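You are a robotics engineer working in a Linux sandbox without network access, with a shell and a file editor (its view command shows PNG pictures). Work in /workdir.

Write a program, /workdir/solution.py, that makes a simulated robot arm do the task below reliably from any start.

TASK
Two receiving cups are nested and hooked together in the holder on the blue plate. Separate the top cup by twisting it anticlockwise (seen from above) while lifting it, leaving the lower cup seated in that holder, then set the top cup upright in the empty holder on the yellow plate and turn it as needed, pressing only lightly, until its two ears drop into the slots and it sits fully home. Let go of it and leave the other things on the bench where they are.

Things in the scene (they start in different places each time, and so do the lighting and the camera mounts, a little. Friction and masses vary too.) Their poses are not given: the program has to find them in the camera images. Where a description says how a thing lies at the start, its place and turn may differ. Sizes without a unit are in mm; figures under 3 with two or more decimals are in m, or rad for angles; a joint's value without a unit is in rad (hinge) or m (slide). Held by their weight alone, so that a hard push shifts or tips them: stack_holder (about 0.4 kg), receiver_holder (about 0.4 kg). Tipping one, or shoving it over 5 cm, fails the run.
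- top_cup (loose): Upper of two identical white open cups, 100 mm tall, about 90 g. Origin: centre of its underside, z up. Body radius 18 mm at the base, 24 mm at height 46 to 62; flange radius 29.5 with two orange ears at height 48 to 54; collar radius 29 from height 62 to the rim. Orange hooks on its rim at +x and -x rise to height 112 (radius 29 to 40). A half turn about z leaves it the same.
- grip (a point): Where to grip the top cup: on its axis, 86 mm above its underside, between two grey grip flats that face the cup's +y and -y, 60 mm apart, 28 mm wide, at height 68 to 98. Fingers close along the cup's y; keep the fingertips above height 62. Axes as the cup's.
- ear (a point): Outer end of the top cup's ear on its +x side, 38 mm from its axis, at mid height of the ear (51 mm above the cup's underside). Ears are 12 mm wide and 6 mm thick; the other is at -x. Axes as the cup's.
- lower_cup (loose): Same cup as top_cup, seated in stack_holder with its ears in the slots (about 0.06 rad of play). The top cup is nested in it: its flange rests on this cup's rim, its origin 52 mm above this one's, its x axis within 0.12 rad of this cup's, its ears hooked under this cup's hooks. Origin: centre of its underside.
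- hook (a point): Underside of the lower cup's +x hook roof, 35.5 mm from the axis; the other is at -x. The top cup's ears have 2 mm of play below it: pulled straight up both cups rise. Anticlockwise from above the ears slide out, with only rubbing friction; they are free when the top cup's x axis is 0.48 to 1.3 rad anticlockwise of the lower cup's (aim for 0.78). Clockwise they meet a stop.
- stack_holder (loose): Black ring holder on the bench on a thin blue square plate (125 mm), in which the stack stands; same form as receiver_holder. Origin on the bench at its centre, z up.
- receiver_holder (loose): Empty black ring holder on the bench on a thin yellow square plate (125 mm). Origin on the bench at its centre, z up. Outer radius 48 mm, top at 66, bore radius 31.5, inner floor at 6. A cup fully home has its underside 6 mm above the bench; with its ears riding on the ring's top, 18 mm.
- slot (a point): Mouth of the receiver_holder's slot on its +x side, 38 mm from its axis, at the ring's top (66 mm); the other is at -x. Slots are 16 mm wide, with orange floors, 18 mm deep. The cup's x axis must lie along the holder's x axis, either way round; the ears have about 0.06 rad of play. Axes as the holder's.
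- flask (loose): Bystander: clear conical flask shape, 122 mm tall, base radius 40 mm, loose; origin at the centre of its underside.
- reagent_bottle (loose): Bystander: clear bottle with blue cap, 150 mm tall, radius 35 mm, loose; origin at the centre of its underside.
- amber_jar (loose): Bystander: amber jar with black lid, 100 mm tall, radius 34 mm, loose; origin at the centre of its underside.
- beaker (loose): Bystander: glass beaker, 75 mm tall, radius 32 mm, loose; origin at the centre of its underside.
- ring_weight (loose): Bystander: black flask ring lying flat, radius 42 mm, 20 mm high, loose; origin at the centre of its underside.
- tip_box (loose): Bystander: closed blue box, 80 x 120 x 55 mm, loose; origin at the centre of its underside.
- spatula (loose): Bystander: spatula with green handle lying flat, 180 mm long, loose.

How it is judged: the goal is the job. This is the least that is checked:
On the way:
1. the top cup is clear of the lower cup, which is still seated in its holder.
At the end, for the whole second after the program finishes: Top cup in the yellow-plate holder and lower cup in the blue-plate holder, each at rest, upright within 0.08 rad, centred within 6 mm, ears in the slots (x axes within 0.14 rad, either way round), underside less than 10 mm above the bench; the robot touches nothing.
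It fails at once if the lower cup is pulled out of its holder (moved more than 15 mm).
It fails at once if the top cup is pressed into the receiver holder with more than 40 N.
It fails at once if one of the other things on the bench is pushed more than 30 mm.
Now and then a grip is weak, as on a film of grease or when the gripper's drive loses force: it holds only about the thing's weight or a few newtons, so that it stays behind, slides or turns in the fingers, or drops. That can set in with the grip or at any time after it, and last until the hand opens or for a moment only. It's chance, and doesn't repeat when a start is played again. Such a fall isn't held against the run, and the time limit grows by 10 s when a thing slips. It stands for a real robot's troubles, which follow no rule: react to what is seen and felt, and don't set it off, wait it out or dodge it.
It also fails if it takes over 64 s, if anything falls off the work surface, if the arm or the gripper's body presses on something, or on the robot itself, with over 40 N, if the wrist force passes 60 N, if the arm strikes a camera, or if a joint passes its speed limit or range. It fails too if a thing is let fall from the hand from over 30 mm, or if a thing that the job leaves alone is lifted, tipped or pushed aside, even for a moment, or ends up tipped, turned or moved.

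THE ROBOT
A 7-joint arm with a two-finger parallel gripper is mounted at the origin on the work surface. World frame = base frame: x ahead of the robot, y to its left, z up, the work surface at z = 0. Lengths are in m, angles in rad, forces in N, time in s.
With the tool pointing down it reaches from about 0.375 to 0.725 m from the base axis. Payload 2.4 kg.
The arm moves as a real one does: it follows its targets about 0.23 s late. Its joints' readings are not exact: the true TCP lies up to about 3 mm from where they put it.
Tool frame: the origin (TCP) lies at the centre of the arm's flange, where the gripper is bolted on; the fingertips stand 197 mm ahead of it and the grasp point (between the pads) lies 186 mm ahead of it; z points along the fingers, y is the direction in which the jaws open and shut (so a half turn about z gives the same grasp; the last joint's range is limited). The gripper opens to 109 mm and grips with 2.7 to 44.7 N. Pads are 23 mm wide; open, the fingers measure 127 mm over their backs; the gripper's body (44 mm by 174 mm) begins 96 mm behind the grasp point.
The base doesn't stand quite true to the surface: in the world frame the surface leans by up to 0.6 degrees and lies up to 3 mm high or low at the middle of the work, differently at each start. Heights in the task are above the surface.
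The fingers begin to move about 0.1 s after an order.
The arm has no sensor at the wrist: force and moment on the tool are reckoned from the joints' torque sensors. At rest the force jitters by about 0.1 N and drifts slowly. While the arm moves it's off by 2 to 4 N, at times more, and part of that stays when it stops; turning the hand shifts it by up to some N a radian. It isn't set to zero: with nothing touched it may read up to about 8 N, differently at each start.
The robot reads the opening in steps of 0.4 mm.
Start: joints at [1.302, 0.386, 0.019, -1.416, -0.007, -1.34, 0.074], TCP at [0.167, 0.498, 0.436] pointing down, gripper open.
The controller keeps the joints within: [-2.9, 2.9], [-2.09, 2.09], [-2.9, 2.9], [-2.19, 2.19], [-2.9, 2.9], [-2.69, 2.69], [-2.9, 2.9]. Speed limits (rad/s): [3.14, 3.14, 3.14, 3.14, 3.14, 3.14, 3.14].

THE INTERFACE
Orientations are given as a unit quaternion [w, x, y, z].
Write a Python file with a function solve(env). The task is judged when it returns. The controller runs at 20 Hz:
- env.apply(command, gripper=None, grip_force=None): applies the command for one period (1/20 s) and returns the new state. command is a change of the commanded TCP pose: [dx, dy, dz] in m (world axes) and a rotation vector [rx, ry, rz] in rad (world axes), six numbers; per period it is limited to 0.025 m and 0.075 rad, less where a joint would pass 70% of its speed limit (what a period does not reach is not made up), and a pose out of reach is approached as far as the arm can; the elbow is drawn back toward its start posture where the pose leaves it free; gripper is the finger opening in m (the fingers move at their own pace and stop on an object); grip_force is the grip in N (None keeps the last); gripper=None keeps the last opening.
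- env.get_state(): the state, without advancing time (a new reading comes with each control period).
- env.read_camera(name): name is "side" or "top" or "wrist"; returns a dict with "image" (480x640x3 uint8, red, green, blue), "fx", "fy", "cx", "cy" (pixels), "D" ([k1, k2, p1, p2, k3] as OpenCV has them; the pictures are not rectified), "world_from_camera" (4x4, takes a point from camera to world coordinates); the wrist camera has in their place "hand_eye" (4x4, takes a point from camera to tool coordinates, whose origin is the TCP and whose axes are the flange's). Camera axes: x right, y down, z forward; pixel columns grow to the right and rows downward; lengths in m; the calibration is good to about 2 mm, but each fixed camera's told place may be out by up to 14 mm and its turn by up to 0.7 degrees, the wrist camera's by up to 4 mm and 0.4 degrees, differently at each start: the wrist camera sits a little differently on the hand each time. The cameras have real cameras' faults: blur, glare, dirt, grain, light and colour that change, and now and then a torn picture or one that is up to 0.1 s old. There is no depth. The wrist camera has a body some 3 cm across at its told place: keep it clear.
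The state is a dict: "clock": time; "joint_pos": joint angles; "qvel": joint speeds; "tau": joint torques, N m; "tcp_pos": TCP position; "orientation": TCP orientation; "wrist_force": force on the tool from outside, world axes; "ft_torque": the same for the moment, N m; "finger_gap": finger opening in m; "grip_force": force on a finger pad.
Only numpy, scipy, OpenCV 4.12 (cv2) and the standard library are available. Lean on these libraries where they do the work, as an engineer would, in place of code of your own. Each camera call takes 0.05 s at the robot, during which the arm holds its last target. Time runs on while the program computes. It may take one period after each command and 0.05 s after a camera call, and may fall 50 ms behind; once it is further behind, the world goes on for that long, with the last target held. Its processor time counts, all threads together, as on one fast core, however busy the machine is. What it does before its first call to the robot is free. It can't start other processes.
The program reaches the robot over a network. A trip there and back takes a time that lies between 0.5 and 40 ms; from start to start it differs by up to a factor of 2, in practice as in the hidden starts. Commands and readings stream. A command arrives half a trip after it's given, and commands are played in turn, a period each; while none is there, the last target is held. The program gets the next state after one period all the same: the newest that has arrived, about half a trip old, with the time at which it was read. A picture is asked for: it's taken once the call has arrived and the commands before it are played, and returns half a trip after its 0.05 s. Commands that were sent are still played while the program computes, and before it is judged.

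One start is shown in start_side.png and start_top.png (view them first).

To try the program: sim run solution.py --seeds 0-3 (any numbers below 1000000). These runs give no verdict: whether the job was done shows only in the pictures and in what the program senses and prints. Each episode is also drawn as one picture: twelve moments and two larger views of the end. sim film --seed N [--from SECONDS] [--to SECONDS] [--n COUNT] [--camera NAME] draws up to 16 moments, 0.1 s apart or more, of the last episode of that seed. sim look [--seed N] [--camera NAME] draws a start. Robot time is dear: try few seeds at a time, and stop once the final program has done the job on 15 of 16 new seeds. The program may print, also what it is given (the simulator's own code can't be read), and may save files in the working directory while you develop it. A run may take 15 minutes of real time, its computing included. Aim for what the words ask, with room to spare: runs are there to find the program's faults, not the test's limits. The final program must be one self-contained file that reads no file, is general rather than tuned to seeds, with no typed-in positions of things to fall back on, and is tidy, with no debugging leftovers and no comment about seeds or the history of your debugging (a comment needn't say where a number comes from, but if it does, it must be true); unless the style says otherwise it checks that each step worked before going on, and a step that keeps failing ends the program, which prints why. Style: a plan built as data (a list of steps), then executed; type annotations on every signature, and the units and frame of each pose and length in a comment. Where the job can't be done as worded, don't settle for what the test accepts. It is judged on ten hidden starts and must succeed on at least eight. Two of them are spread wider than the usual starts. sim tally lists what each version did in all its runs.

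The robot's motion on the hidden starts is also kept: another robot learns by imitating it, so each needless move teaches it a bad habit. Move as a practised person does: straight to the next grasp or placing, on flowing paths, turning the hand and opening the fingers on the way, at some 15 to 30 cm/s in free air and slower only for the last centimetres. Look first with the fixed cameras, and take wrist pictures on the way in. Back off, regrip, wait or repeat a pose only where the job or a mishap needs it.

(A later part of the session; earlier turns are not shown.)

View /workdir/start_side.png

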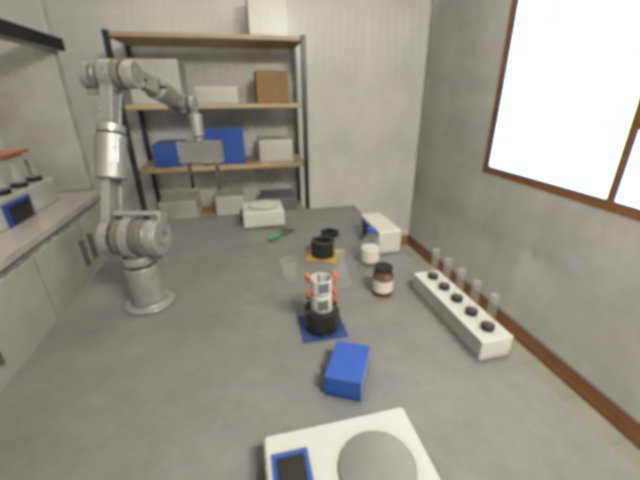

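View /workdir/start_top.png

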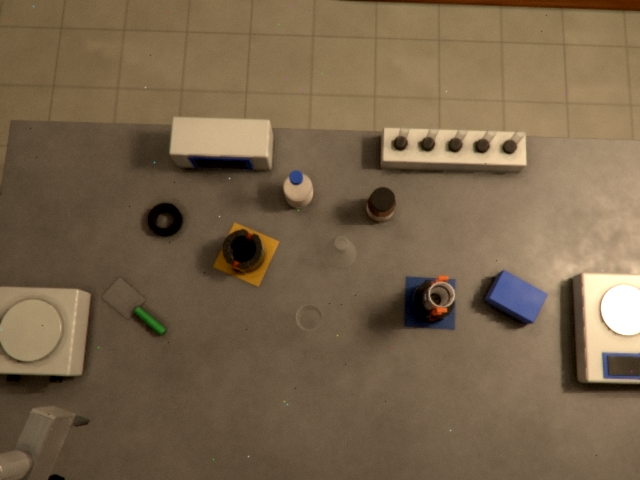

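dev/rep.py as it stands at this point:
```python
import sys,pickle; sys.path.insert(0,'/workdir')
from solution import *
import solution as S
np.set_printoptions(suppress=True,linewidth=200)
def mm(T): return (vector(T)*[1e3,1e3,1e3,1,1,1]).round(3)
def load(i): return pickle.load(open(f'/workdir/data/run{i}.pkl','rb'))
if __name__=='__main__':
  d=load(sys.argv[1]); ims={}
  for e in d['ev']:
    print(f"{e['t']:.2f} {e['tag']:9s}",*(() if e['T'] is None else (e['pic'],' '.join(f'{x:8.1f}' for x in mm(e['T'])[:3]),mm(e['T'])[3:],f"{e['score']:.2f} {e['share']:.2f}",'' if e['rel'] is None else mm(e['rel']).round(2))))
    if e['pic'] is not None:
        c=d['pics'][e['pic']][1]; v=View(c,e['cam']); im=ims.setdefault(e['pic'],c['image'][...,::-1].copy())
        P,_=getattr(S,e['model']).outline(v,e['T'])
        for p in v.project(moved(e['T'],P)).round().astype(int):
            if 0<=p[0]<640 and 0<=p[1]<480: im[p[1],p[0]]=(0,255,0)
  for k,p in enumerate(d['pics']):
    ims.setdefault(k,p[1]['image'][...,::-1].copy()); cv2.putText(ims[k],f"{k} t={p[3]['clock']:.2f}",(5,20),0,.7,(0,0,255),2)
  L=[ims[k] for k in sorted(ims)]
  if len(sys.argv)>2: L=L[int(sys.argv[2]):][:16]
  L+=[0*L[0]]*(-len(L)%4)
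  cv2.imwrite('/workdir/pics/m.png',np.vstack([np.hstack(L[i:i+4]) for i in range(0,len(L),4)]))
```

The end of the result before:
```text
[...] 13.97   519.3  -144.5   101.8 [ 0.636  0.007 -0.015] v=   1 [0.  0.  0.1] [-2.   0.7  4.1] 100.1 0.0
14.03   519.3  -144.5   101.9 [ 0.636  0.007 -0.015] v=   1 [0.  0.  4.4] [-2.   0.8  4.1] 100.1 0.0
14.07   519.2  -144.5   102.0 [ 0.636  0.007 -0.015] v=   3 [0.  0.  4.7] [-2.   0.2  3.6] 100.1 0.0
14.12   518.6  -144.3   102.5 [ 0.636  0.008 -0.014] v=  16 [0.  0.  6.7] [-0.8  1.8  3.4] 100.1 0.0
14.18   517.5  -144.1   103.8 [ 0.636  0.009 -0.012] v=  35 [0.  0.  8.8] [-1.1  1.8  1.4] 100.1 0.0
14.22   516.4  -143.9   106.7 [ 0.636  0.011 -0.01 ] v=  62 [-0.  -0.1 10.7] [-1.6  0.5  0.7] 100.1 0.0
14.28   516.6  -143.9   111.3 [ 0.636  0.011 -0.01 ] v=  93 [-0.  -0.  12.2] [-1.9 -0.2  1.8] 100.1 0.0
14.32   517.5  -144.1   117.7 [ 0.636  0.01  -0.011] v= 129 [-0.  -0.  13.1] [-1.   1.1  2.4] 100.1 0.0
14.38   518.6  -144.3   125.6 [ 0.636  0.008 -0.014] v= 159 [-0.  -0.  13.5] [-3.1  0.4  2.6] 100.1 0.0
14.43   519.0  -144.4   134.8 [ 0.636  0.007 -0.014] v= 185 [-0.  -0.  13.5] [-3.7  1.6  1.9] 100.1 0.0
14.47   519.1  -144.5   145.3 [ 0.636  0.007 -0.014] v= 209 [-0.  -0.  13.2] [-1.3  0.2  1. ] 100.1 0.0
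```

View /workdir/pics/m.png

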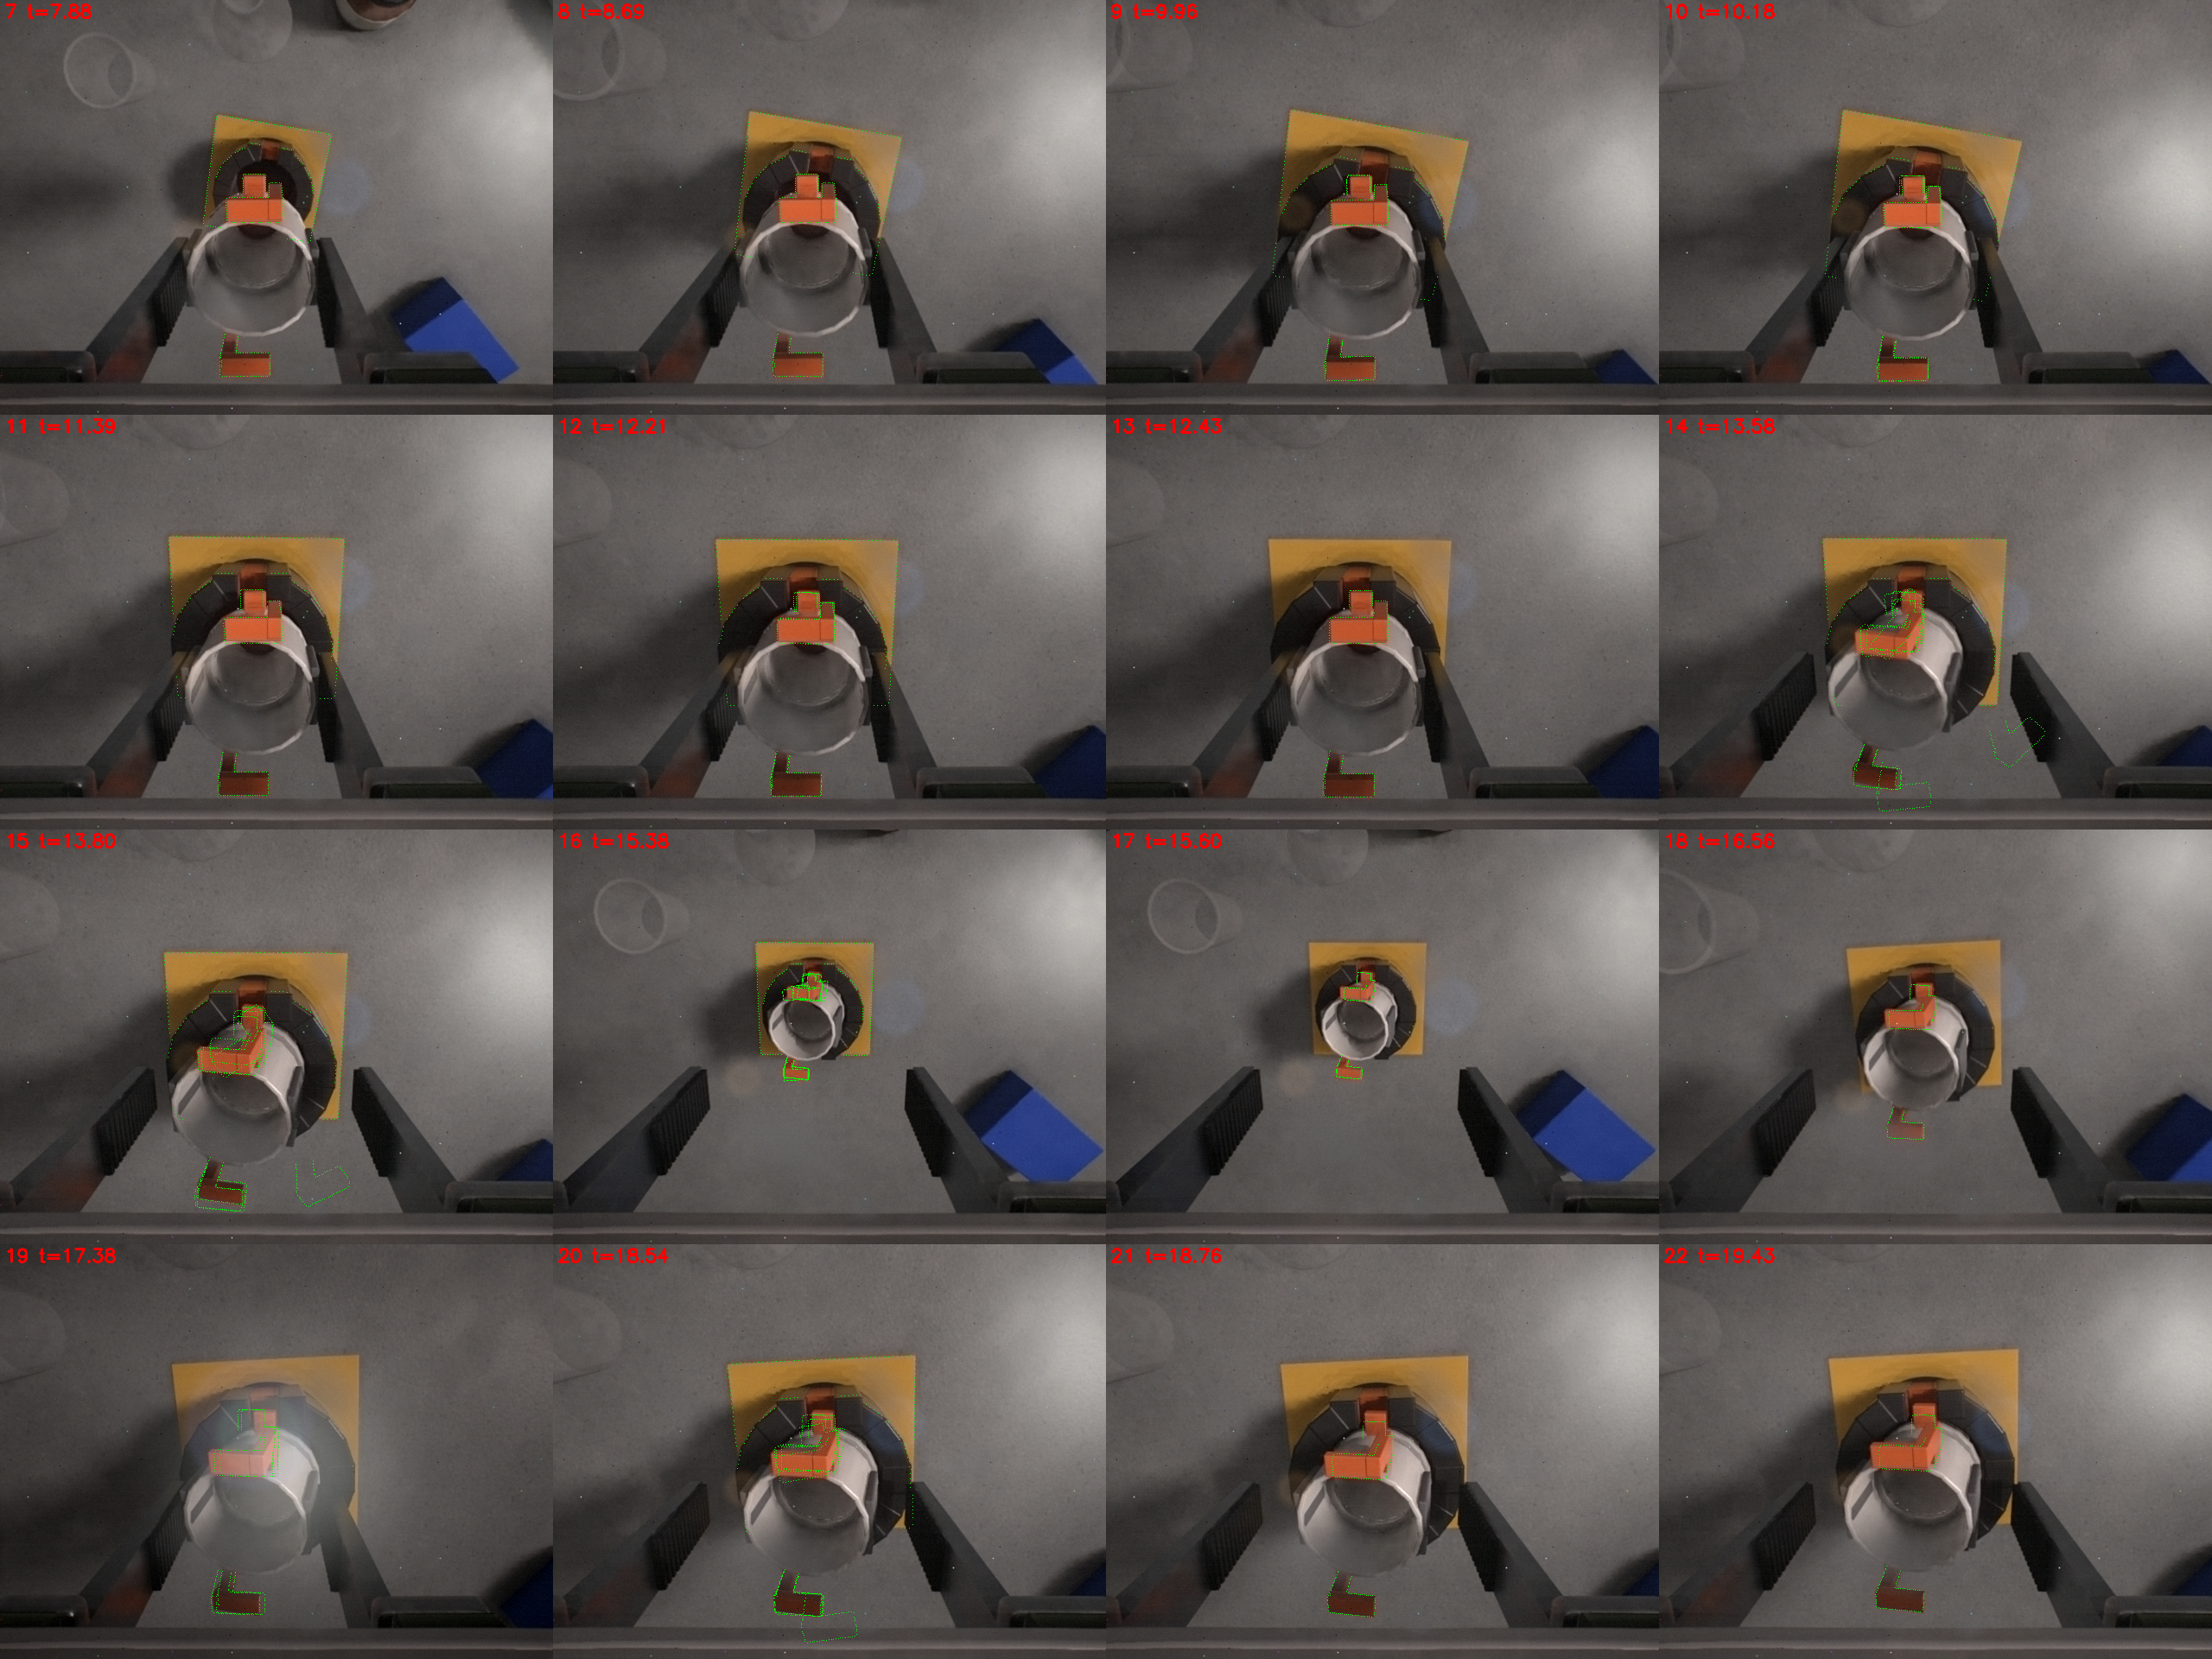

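```bash
cd /workdir && cat > dev/held.py <<'E'
from rep import *
for name,fr in (('free',HELD),('roll',(.005,.005,.003,1e-4,.02,.03)),('roll+p.001',(.005,.005,.003,1e-4,.001,.03)),('roll+pitch',(.005,.005,.003,1e-4,1e-4,.03))):
  A=[];SD=[];SH=[]
  for i in [*range(18,25),32,33,34,37]:
    d=load(i); held=pose(z=-.001)@CUP_IN_HAND; rows=[]
    pads=[e for e in d['ev'] if e['tag']=='pads'][0]['T']; seen=set()
    E=[e for e in d['ev'] if e['tag']=='held']
    if i==32: E=E[-5:]
    for e in E:
        if e['pic'] in seen or len(seen)>=5: continue
        seen.add(e['pic']); c=d['pics'][e['pic']][1]; tool=e['cam']@inv(inv(pads)@c['hand_eye']); Hd=tool@HAND_IN_TOOL
        v=View(c,e['cam']); v.last_row=min(475,v.project(moved(tool,BODY_EDGE))[0,1]-4)
        T,s=fit_cup(v,Hd@held,fr); held=inv(Hd)@T; rows.append(mm(held@pose(z=.051))); SH.append(s)
    rows=np.array(rows); A.append(rows[3]); SD.append(rows[:4].std(0))
    if name!='roll+p.001': print('   ',i,rows[:,0].round(1),rows[:,1].round(1),rows[:,2].round(1),rows[:,4].round(3))
  print(name,'mean',np.mean(A,0).round(3),'sd across',np.std(A,0).round(3),'sd within',np.mean(SD,0).round(3),'share',np.mean(SH).round(2),np.min(SH).round(2))
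E
python3 dev/held.py; python3 - <<'E'
import sys; sys.path.insert(0,'dev')
from rep import *
for r,a,b in((37,9.6,10.1),(37,11.85,12.4)):
  for s,c,g in load(r)['log']:
    if a<s['clock']<b: print(round(s['clock'],2),s['wrist_force'].round(1),s['ft_torque'].round(2))
  print()
E
python3 dev/rep.py 36 7| cut -c1-150 | sed -n 18,90p
```

```text
    18 [ 0.2 -1.8  0.  -0.  -0. ] [1.  1.1 0.9 0.9 1. ] [-31.8 -34.6 -32.9 -32.9 -33. ] [ 0.001  0.005 -0.014 -0.014 -0.014]
    19 [0.7 1.4 1.1 1.2 0.9] [0.3 0.6 0.8 0.6 0.6] [-34.9 -34.5 -35.5 -34.4 -34.5] [-0.001 -0.009 -0.008 -0.005  0.003]
    20 [-0.8 -1.5 -0.7 -0.8 -0.8] [0.7 0.8 0.8 1.  1. ] [-29.7 -29.6 -28.9 -28.7 -28.8] [0.003 0.012 0.008 0.01  0.009]
    21 [2.1 0.7 2.1 2.  1.8] [0.8 0.6 0.5 0.5 0.6] [-33.7 -35.5 -34.5 -34.  -34.6] [-0.006 -0.005 -0.011 -0.007 -0.007]
    22 [1.2 0.6 1.3 1.3 1.1] [ 0.5  0.3  0.   0.1 -0.2] [-32.3 -33.  -31.9 -31.7 -32.2] [-0.015 -0.017 -0.011 -0.01  -0.009]
    23 [1.6 3.3 1.5 1.4 1.3] [0.4 0.1 0.3 0.2 0.8] [-33.7 -32.4 -33.4 -34.1 -34. ] [-0.011 -0.031 -0.011 -0.012 -0.007]
    24 [0.3 0.6 1.4 1.4 1. ] [ 0.2 -0.  -0.1 -0.1  0.3] [-34.1 -33.9 -33.2 -32.8 -33.5] [ 0.002 -0.012 -0.012 -0.009 -0.006]
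    32 [-1.2  1.2  2.4  2.4  2.4] [1.  0.7 0.5 0.7 0.6] [-36.7 -32.9 -32.6 -32.4 -31.9] [-0.011  0.002 -0.015 -0.014  0.005]
    33 [1.4 1.2 1.9 1.9 0.9] [ 0.7  0.6  0.1 -0.   0.1] [-33.7 -34.  -32.1 -31.5 -32.5] [ 0.    -0.003  0.001  0.005  0.016]
    34 [-0.6  0.2  1.2  1.   1.2] [0.9 1.1 1.  0.9 0.9] [-33.8 -33.8 -32.  -32.2 -32. ] [ 0.002 -0.013 -0.017 -0.014 -0.017]
    37 [ 0.5 -0.9  0.6  0.5  0.3] [-0.   0.9  0.6  0.6  0.5] [-34.7 -36.1 -34.6 -34.5 -32.6] [-0.009  0.004 -0.009 -0.008 -0.014]
free mean [  1.115   0.489 -32.657  -0.002  -0.007   0.013] sd across [0.87  0.373 1.606 0.006 0.008 0.01 ] sd within [0.6   0.165 0.765 0.003 0.005 0.003] share 0.72 0.52
    18 [ 0.4 -1.8  0.1  0.1  0.2] [0.1 0.2 0.2 0.2 0.1] [-31.5 -34.6 -32.8 -32.8 -32.7] [ 0.002  0.005 -0.015 -0.015 -0.016]
    19 [0.8 1.5 1.1 1.3 1.1] [-0.3 -0.3 -0.4 -0.5 -0.5] [-34.9 -34.4 -35.4 -34.7 -34.3] [-0.001 -0.01  -0.007 -0.007  0.002]
    20 [-0.8 -1.3 -0.7 -0.7 -0.6] [-0.2 -0.4 -0.5 -0.3 -0.3] [-29.7 -29.5 -28.9 -28.9 -28.7] [0.003 0.01  0.007 0.008 0.004]
    21 [2.2 0.6 2.1 2.1 2. ] [0.3 0.  0.2 0.1 0.1] [-33.6 -35.5 -34.4 -33.9 -34.5] [-0.008 -0.004 -0.011 -0.007 -0.008]
    22 [2.  0.8 1.4 1.4 1.2] [ 0.2 -0.1 -0.3 -0.3 -0.4] [-31.5 -32.  -31.8 -31.6 -32.1] [-0.02  -0.009 -0.012 -0.011 -0.009]
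    23 [1.7 2.3 1.5 1.4 1.3] [ 0.1  0.1 -0.  -0.1 -0.2] [-33.6 -33.3 -33.5 -34.1 -33.9] [-0.012 -0.021 -0.013 -0.012 -0.006]
    24 [0.2 0.4 1.4 1.4 1.1] [ 0.4  0.2 -0.   0.   0. ] [-34.2 -34.1 -33.2 -32.8 -33.5] [ 0.003 -0.01  -0.012 -0.009 -0.007]
    32 [-0.5  1.3  2.5  2.4  2.4] [0.1 0.3 0.3 0.3 0.4] [-33.5 -32.8 -32.5 -31.6 -31.8] [-0.007  0.002 -0.015  0.006  0.005]
    33 [1.5 1.7 1.9 1.9 1.2] [ 0.1 -0.3 -0.2 -0.2 -0.2] [-33.5 -33.6 -32.4 -31.3 -31.8] [-0.002 -0.008 -0.001  0.005  0.014]
    34 [-0.7  0.1  1.1  1.1  1.1] [-0.3 -0.6 -0.8 -0.7 -0.7] [-34.  -33.9 -32.3 -32.1 -32.2] [ 0.002 -0.01  -0.016 -0.014 -0.015]
    37 [ 0.5 -0.8  0.6  0.5  0. ] [-0.1 -0.3 -0.2 -0.2  0.1] [-34.6 -36.  -34.6 -34.5 -33. ] [-0.009  0.004 -0.01  -0.008 -0.013]
roll mean [  1.164  -0.155 -32.563   0.     -0.006   0.   ] sd across [0.866 0.3   1.65  0.005 0.008 0.   ] sd within [0.56  0.115 0.614 0.003 0.005 0.   ] share 0.68 0.43
roll+p.001 mean [  0.675  -0.146 -32.83   -0.001  -0.      0.   ] sd across [1.18  0.314 1.966 0.006 0.001 0.   ] sd within [0.439 0.122 0.65  0.003 0.    0.   ] share 0.66 0.43
    18 [ 0.5 -1.5 -0.2  0.2  0.5] [ 0.2  0.1  0.2  0.1 -0. ] [-31.5 -34.3 -32.6 -32.  -31.6] [ 0.  0. -0. -0.  0.]
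    19 [0.7 0.7 1.1 1.  1.2] [-0.3 -0.3 -0.4 -0.5 -0.5] [-35.  -35.1 -33.7 -34.4 -34.2] [-0. -0. -0. -0. -0.]
    20 [-0.5 -0.7 -0.3 -0.4 -0.4] [-0.3 -0.4 -0.5 -0.3 -0.3] [-29.4 -29.2 -28.8 -28.7 -28.7] [0. 0. 0. 0. 0.]
    21 [1.8 0.4 1.4 1.6 1.4] [0.3 0.  0.2 0.1 0.1] [-33.8 -35.6 -35.  -34.3 -34.9] [-0. -0. -0. -0. -0.]
    22 [0.  0.5 0.5 0.6 0.5] [ 0.2 -0.1 -0.3 -0.3 -0.4] [-33.2 -32.  -32.4 -32.2 -32.5] [-0. -0. -0. -0. -0.]
    23 [0.8 0.6 0.6 0.7 1. ] [ 0.2  0.1 -0.1 -0.1 -0.2] [-34.3 -34.6 -34.1 -34.3 -34.2] [-0.  0. -0. -0. -0.]
    24 [0.3 0.5 0.5 0.6 0.4] [ 0.4  0.2 -0.   0.   0. ] [-34.2 -33.6 -33.9 -33.4 -33.9] [ 0.  0. -0. -0. -0.]
    32 [-1.1  1.3  2.6  2.5  2.6] [0.1 0.3 0.3 0.4 0.4] [-34.  -32.9 -31.8 -31.7 -31.7] [-0.  0.  0.  0.  0.]
    33 [1.3 1.1 1.9 2.1 2.5] [ 0.1 -0.3 -0.2 -0.2 -0.2] [-33.7 -34.  -32.4 -31.4 -30.7] [-0. -0. -0.  0.  0.]
    34 [-0.5 -0.5 -0.  -0.1 -0.1] [-0.4 -0.6 -0.8 -0.7 -0.7] [-33.8 -34.2 -33.  -32.9 -33. ] [ 0. -0. -0. -0. -0.]
    37 [-0.2 -0.6 -0.2 -1.4 -1.2] [-0.1 -0.3 -0.2 -0.1  0.2] [-35.2 -35.9 -35.2 -36.7 -34. ] [-0.  0. -0. -0. -0.]
roll+pitch mean [  0.678  -0.146 -32.893  -0.001   0.      0.   ] sd across [1.069 0.296 2.005 0.005 0.    0.   ] sd within [0.426 0.117 0.609 0.003 0.    0.   ] share 0.66 0.44
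9.64 [-1.8  1.6  2.6] [-0.17 -0.68  0.23]
9.69 [-2.5  1.7  2.3] [-0.17 -0.71  0.24]
9.74 [-3.2  0.7  3.4] [-0.02 -0.91  0.13]
9.79 [-2.7  1.   2.8] [-0.05 -0.8   0.14]
9.84 [-5.2  2.5 18.3] [ 0.41 -0.48  0.15]
9.89 [-5.8  2.  19.7] [0.2  0.22 0.17]
10.01 [-5.7  2.4 17.8] [ 0.44 -0.18  0.09]
10.06 [-4.5  2.6 16.7] [ 0.42 -0.4   0.12]

11.89 [-2.7  1.5  2.8] [-0.17 -0.71  0.16]
11.94 [-2.6  2.5  2.4] [-0.31 -0.7   0.28]
11.99 [-3.   1.7  2.4] [-0.22 -0.76  0.19]
12.04 [-2.7  0.7  3.2] [-0.13 -0.93  0.09]
12.09 [-3.4  2.5 16.3] [ 0.05 -1.11  0.11]
12.14 [-5.1  2.9 21.8] [ 0.31 -0.67  0.07]
12.26 [-5.9  1.7 20.2] [ 0.3  -0.61 -0.03]
12.31 [-4.6  1.6 19.8] [ 0.15 -0.88  0.02]
12.36 [-3.8  0.8 18.7] [ 0.07 -1.1  -0.  ]

6.97 step carry
9.12 step line up
9.29 held      7    558.4    296.4    165.6 [-0.402 -0.024  0.01 ] 0.00 0.81 [  3.45   0.9  -84.77  -0.    -0.02   0.01]
9.34 holder    7    560.1    307.6      3.6 [-0.433 -0.007  0.001] 0.00 0.73 
10.11 step let go
10.96 step find the cup
11.12 holder    9    559.4    302.7      5.5 [-0.422 -0.005  0.007] 0.00 0.95 
11.12 on        9    568.0    302.3     18.8 [-0.421 -0.035  0.098] 0.00 0.60 [  12.93    0.03 -142.29    0.01   -0.04    0.1 ]
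11.12 on        9    559.0    304.4     11.9 [ 2.698 -0.028 -0.082] 0.00 0.48 [   3.94   -1.84 -149.17    3.13   -0.03   -0.09]
11.12 on        9    566.5    299.7     19.1 [-0.338 -0.031  0.035] 0.00 0.42 [  12.67   -3.02 -142.      0.09   -0.03    0.04]
11.12 on        9    554.6    295.0     13.0 [ 2.428 -0.035 -0.071] 0.00 0.28 [   3.77  -12.21 -148.14    2.86   -0.03   -0.08]
11.12 found     None    568.0    302.3     18.8 [-0.421 -0.035  0.098] 0.00 0.00 
11.12 final     None      1.5      4.6     13.3 [0.001 0.029 0.103] 0.00 0.00 
11.12 step reach
11.12 step sink
11.34 standing  10    561.4    306.5     14.3 [-0.428  0.025  0.111] 0.00 0.59 [   5.12    1.03 -147.42    0.      0.02    0.12]
12.01 standing  11    562.3    305.9     15.8 [-0.426  0.026  0.11 ] 0.00 0.68 [  -2.35    9.05 -123.6     0.      0.03    0.11]
12.16 step grip
12.66 step line up
12.82 held      12    560.4    298.6     16.0 [-0.386  0.016  0.03 ] 0.00 0.38 [ -0.16   2.42 -85.6    0.04   0.01   0.03]
12.82 held      12    536.7    302.7      9.6 [-0.432  0.208  0.001] 0.00 0.37 [-23.37  -3.48 -92.04  -0.01   0.21   0.  ]
13.03 held      13    558.5    298.6     14.9 [-0.389  0.03   0.024] 0.00 0.36 [ -2.02   1.72 -86.59   0.04   0.03   0.03]
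13.03 held      13    537.0    302.7      9.5 [-0.433  0.209  0.001] 0.00 0.38 [-23.35  -3.41 -92.09  -0.01   0.21   0.  ]
13.25 held      14    559.9    297.9     15.7 [-0.383  0.018  0.02 ] 0.00 0.38 [ -0.4    1.65 -85.75   0.04   0.02   0.02]
13.25 held      14    536.9    303.1      9.6 [-0.434  0.211  0.003] 0.00 0.38 [-23.45  -3.11 -91.92  -0.01   0.21   0.01]
13.46 held      15    552.9    300.2     11.9 [-0.391  0.069  0.012] 0.00 0.37 [ -7.7    0.81 -89.58   0.03   0.07   0.02]
13.46 held      15    536.9    302.4      9.8 [-0.433  0.208 -0.002] 0.00 0.37 [-23.19  -3.76 -91.73  -0.01   0.21   0.  ]
13.51 step let go
13.68 held      16    552.7    300.1     11.9 [-0.391  0.069  0.01 ] 0.00 0.35 [ -7.72   0.68 -89.49   0.03   0.07   0.01]
13.68 held      16    537.0    302.7      9.8 [-0.432  0.21   0.001] 0.00 0.36 [-23.18  -3.45 -91.58  -0.01   0.21   0.  ]
14.68 step find the cup
14.84 holder    17    559.3    302.7      4.8 [-0.422 -0.004  0.008] 0.00 0.92 
14.84 on        17    556.1    309.3     12.4 [-0.419  0.075  0.113] 0.00 0.67 [ -8.26  10.7  -88.13   0.01   0.07   0.12]
14.84 on        17    562.4    303.7     16.2 [ 2.729 -0.019 -0.088] 0.00 0.64 [ -0.25   8.22 -84.3   -3.13  -0.02  -0.09]
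14.84 on        17    566.2    292.9     19.6 [-0.245 -0.037 -0.05 ] 0.00 0.37 [  7.66  -0.14 -80.92   0.18  -0.04  -0.05]
14.84 on        17    551.7    298.9     10.5 [ 2.511 -0.038 -0.058] 0.00 0.23 [ -8.01  -0.62 -90.05   2.94  -0.04  -0.06]
14.84 found     None    556.1    309.3     12.4 [-0.419  0.075  0.113] 0.00 0.00 
14.84 final     None     -5.6      4.7      7.5 [0.003 0.079 0.104] 0.00 0.00 
14.84 step reach
14.84 step sink
15.00 standing  18    556.1    309.6     12.3 [-0.42   0.076  0.116] 0.00 0.66 [ -8.59  11.14 -88.7    0.01   0.07   0.12]
15.67 standing  19    556.1    309.9     12.3 [-0.419  0.077  0.118] 0.00 0.65 [ -7.21  11.14 -87.84   0.     0.08   0.12]
15.82 step grip
16.32 step line up
16.48 held      20    550.7    302.1     10.9 [-0.367  0.083  0.015] 0.00 0.45 [ -7.27   1.3  -86.76   0.05   0.08   0.02]
16.48 held      20    538.9    304.0      6.4 [-0.404  0.17   0.015] 0.00 0.47 [-18.86  -1.7  -91.3    0.01   0.17   0.02]
16.52 holder    20    559.2    302.7      4.7 [-0.422 -0.004  0.009] 0.00 0.80 
17.69 held      21    556.3    306.5     29.9 [-0.39   0.028  0.026] 0.00 0.43 [ -8.36   3.59 -86.99   0.07   0.09   0.04]
17.69 held      21    545.7    308.0     25.4 [-0.406  0.107  0.019] 0.00 0.50 [-18.72   0.26 -90.98   0.06   0.17   0.03]
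17.74 holder    21    559.3    302.6      4.9 [-0.422 -0.006  0.007] 0.00 0.80 
17.94 step seat
18.71 held      22    557.7    307.3     14.2 [-0.447 -0.003  0.018] 0.00 0.36 [-10.26   4.8  -94.17   0.05   0.07   0.02]
18.71 held      22    581.3    294.8     33.1 [-0.482 -0.193  0.041] 0.00 0.45 [ 17.79   4.97 -77.43   0.01  -0.12   0.04]
18.92 held      23    558.2    308.1     15.2 [-0.459  0.009  0.033] 0.00 0.39 [-10.15   5.6  -92.31   0.03   0.09   0.04]
18.92 held      23    574.9    298.1     24.7 [-0.46  -0.16   0.022] 0.00 0.51 [  9.99   4.66 -84.32   0.03  -0.08   0.03]
18.97 holder    23    559.6    302.5      4.7 [-0.425 -0.005  0.008] 0.00 0.81 
18.97 seated    None     15.8      2.4     20.0 [-0.033 -0.155  0.014] 0.00 0.00 
18.97 step line up
19.13 held      24    574.4    298.5     24.2 [-0.463 -0.154  0.024] 0.00 0.52 [  9.23   4.86 -84.94   0.03  -0.08   0.03]
19.13 held      24    574.2    296.9     24.8 [-0.495 -0.157  0.026] 0.00 0.61 [  9.91   3.33 -84.38  -0.    -0.08   0.03]
19.18 holder    24    559.6    302.5      4.8 [-0.425 -0.006  0.008] 0.00 0.81 
20.35 held      25    558.4    301.6     29.4 [-0.463 -0.007  0.026] 0.00 0.55 [  5.99   3.87 -86.88  -0.    -0.05   0.03]
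20.35 held      25    551.8    301.4     26.5 [-0.47   0.034 -0.001] 0.00 0.82 [  0.21   0.78 -90.1   -0.01  -0.01   0.  ]
20.40 holder    25    558.5    301.0      4.8 [-0.44  -0.001  0.008] 0.00 0.83 
21.15 step seat
22.12 held      26    556.8    300.8     12.0 [-0.437 -0.    -0.003] 0.00 0.80 [ -1.03   0.27 -90.69  -0.01  -0.     0.  ]
22.17 holder    26    558.7    300.9      4.7 [-0.441 -0.003  0.008] 0.00 0.84 
22.17 seated    None     -1.6     -0.8      7.3 [ 0.004  0.003 -0.011] 0.00 0.00 
22.17 step release
23.13 holder    27    558.8    300.9      5.6 [-0.441 -0.004  0.009] 0.00 0.98 
23.13 on        27    556.4    302.0      8.3 [-0.44   0.011  0.011] 0.00 0.72 [  -2.26    1.55 -139.31   -0.01    0.01    0.02]
23.13 on        27    556.5    302.1      8.3 [ 2.702 -0.011 -0.013] 0.00 0.74 [  -2.23    1.67 -139.35    3.13   -0.01   -0.02]
23.13 on        27    564.5    300.9     12.5 [-0.355 -0.049  0.004] 0.00 0.49 [   5.63    3.9  -135.13    0.07   -0.05    0.01]
```

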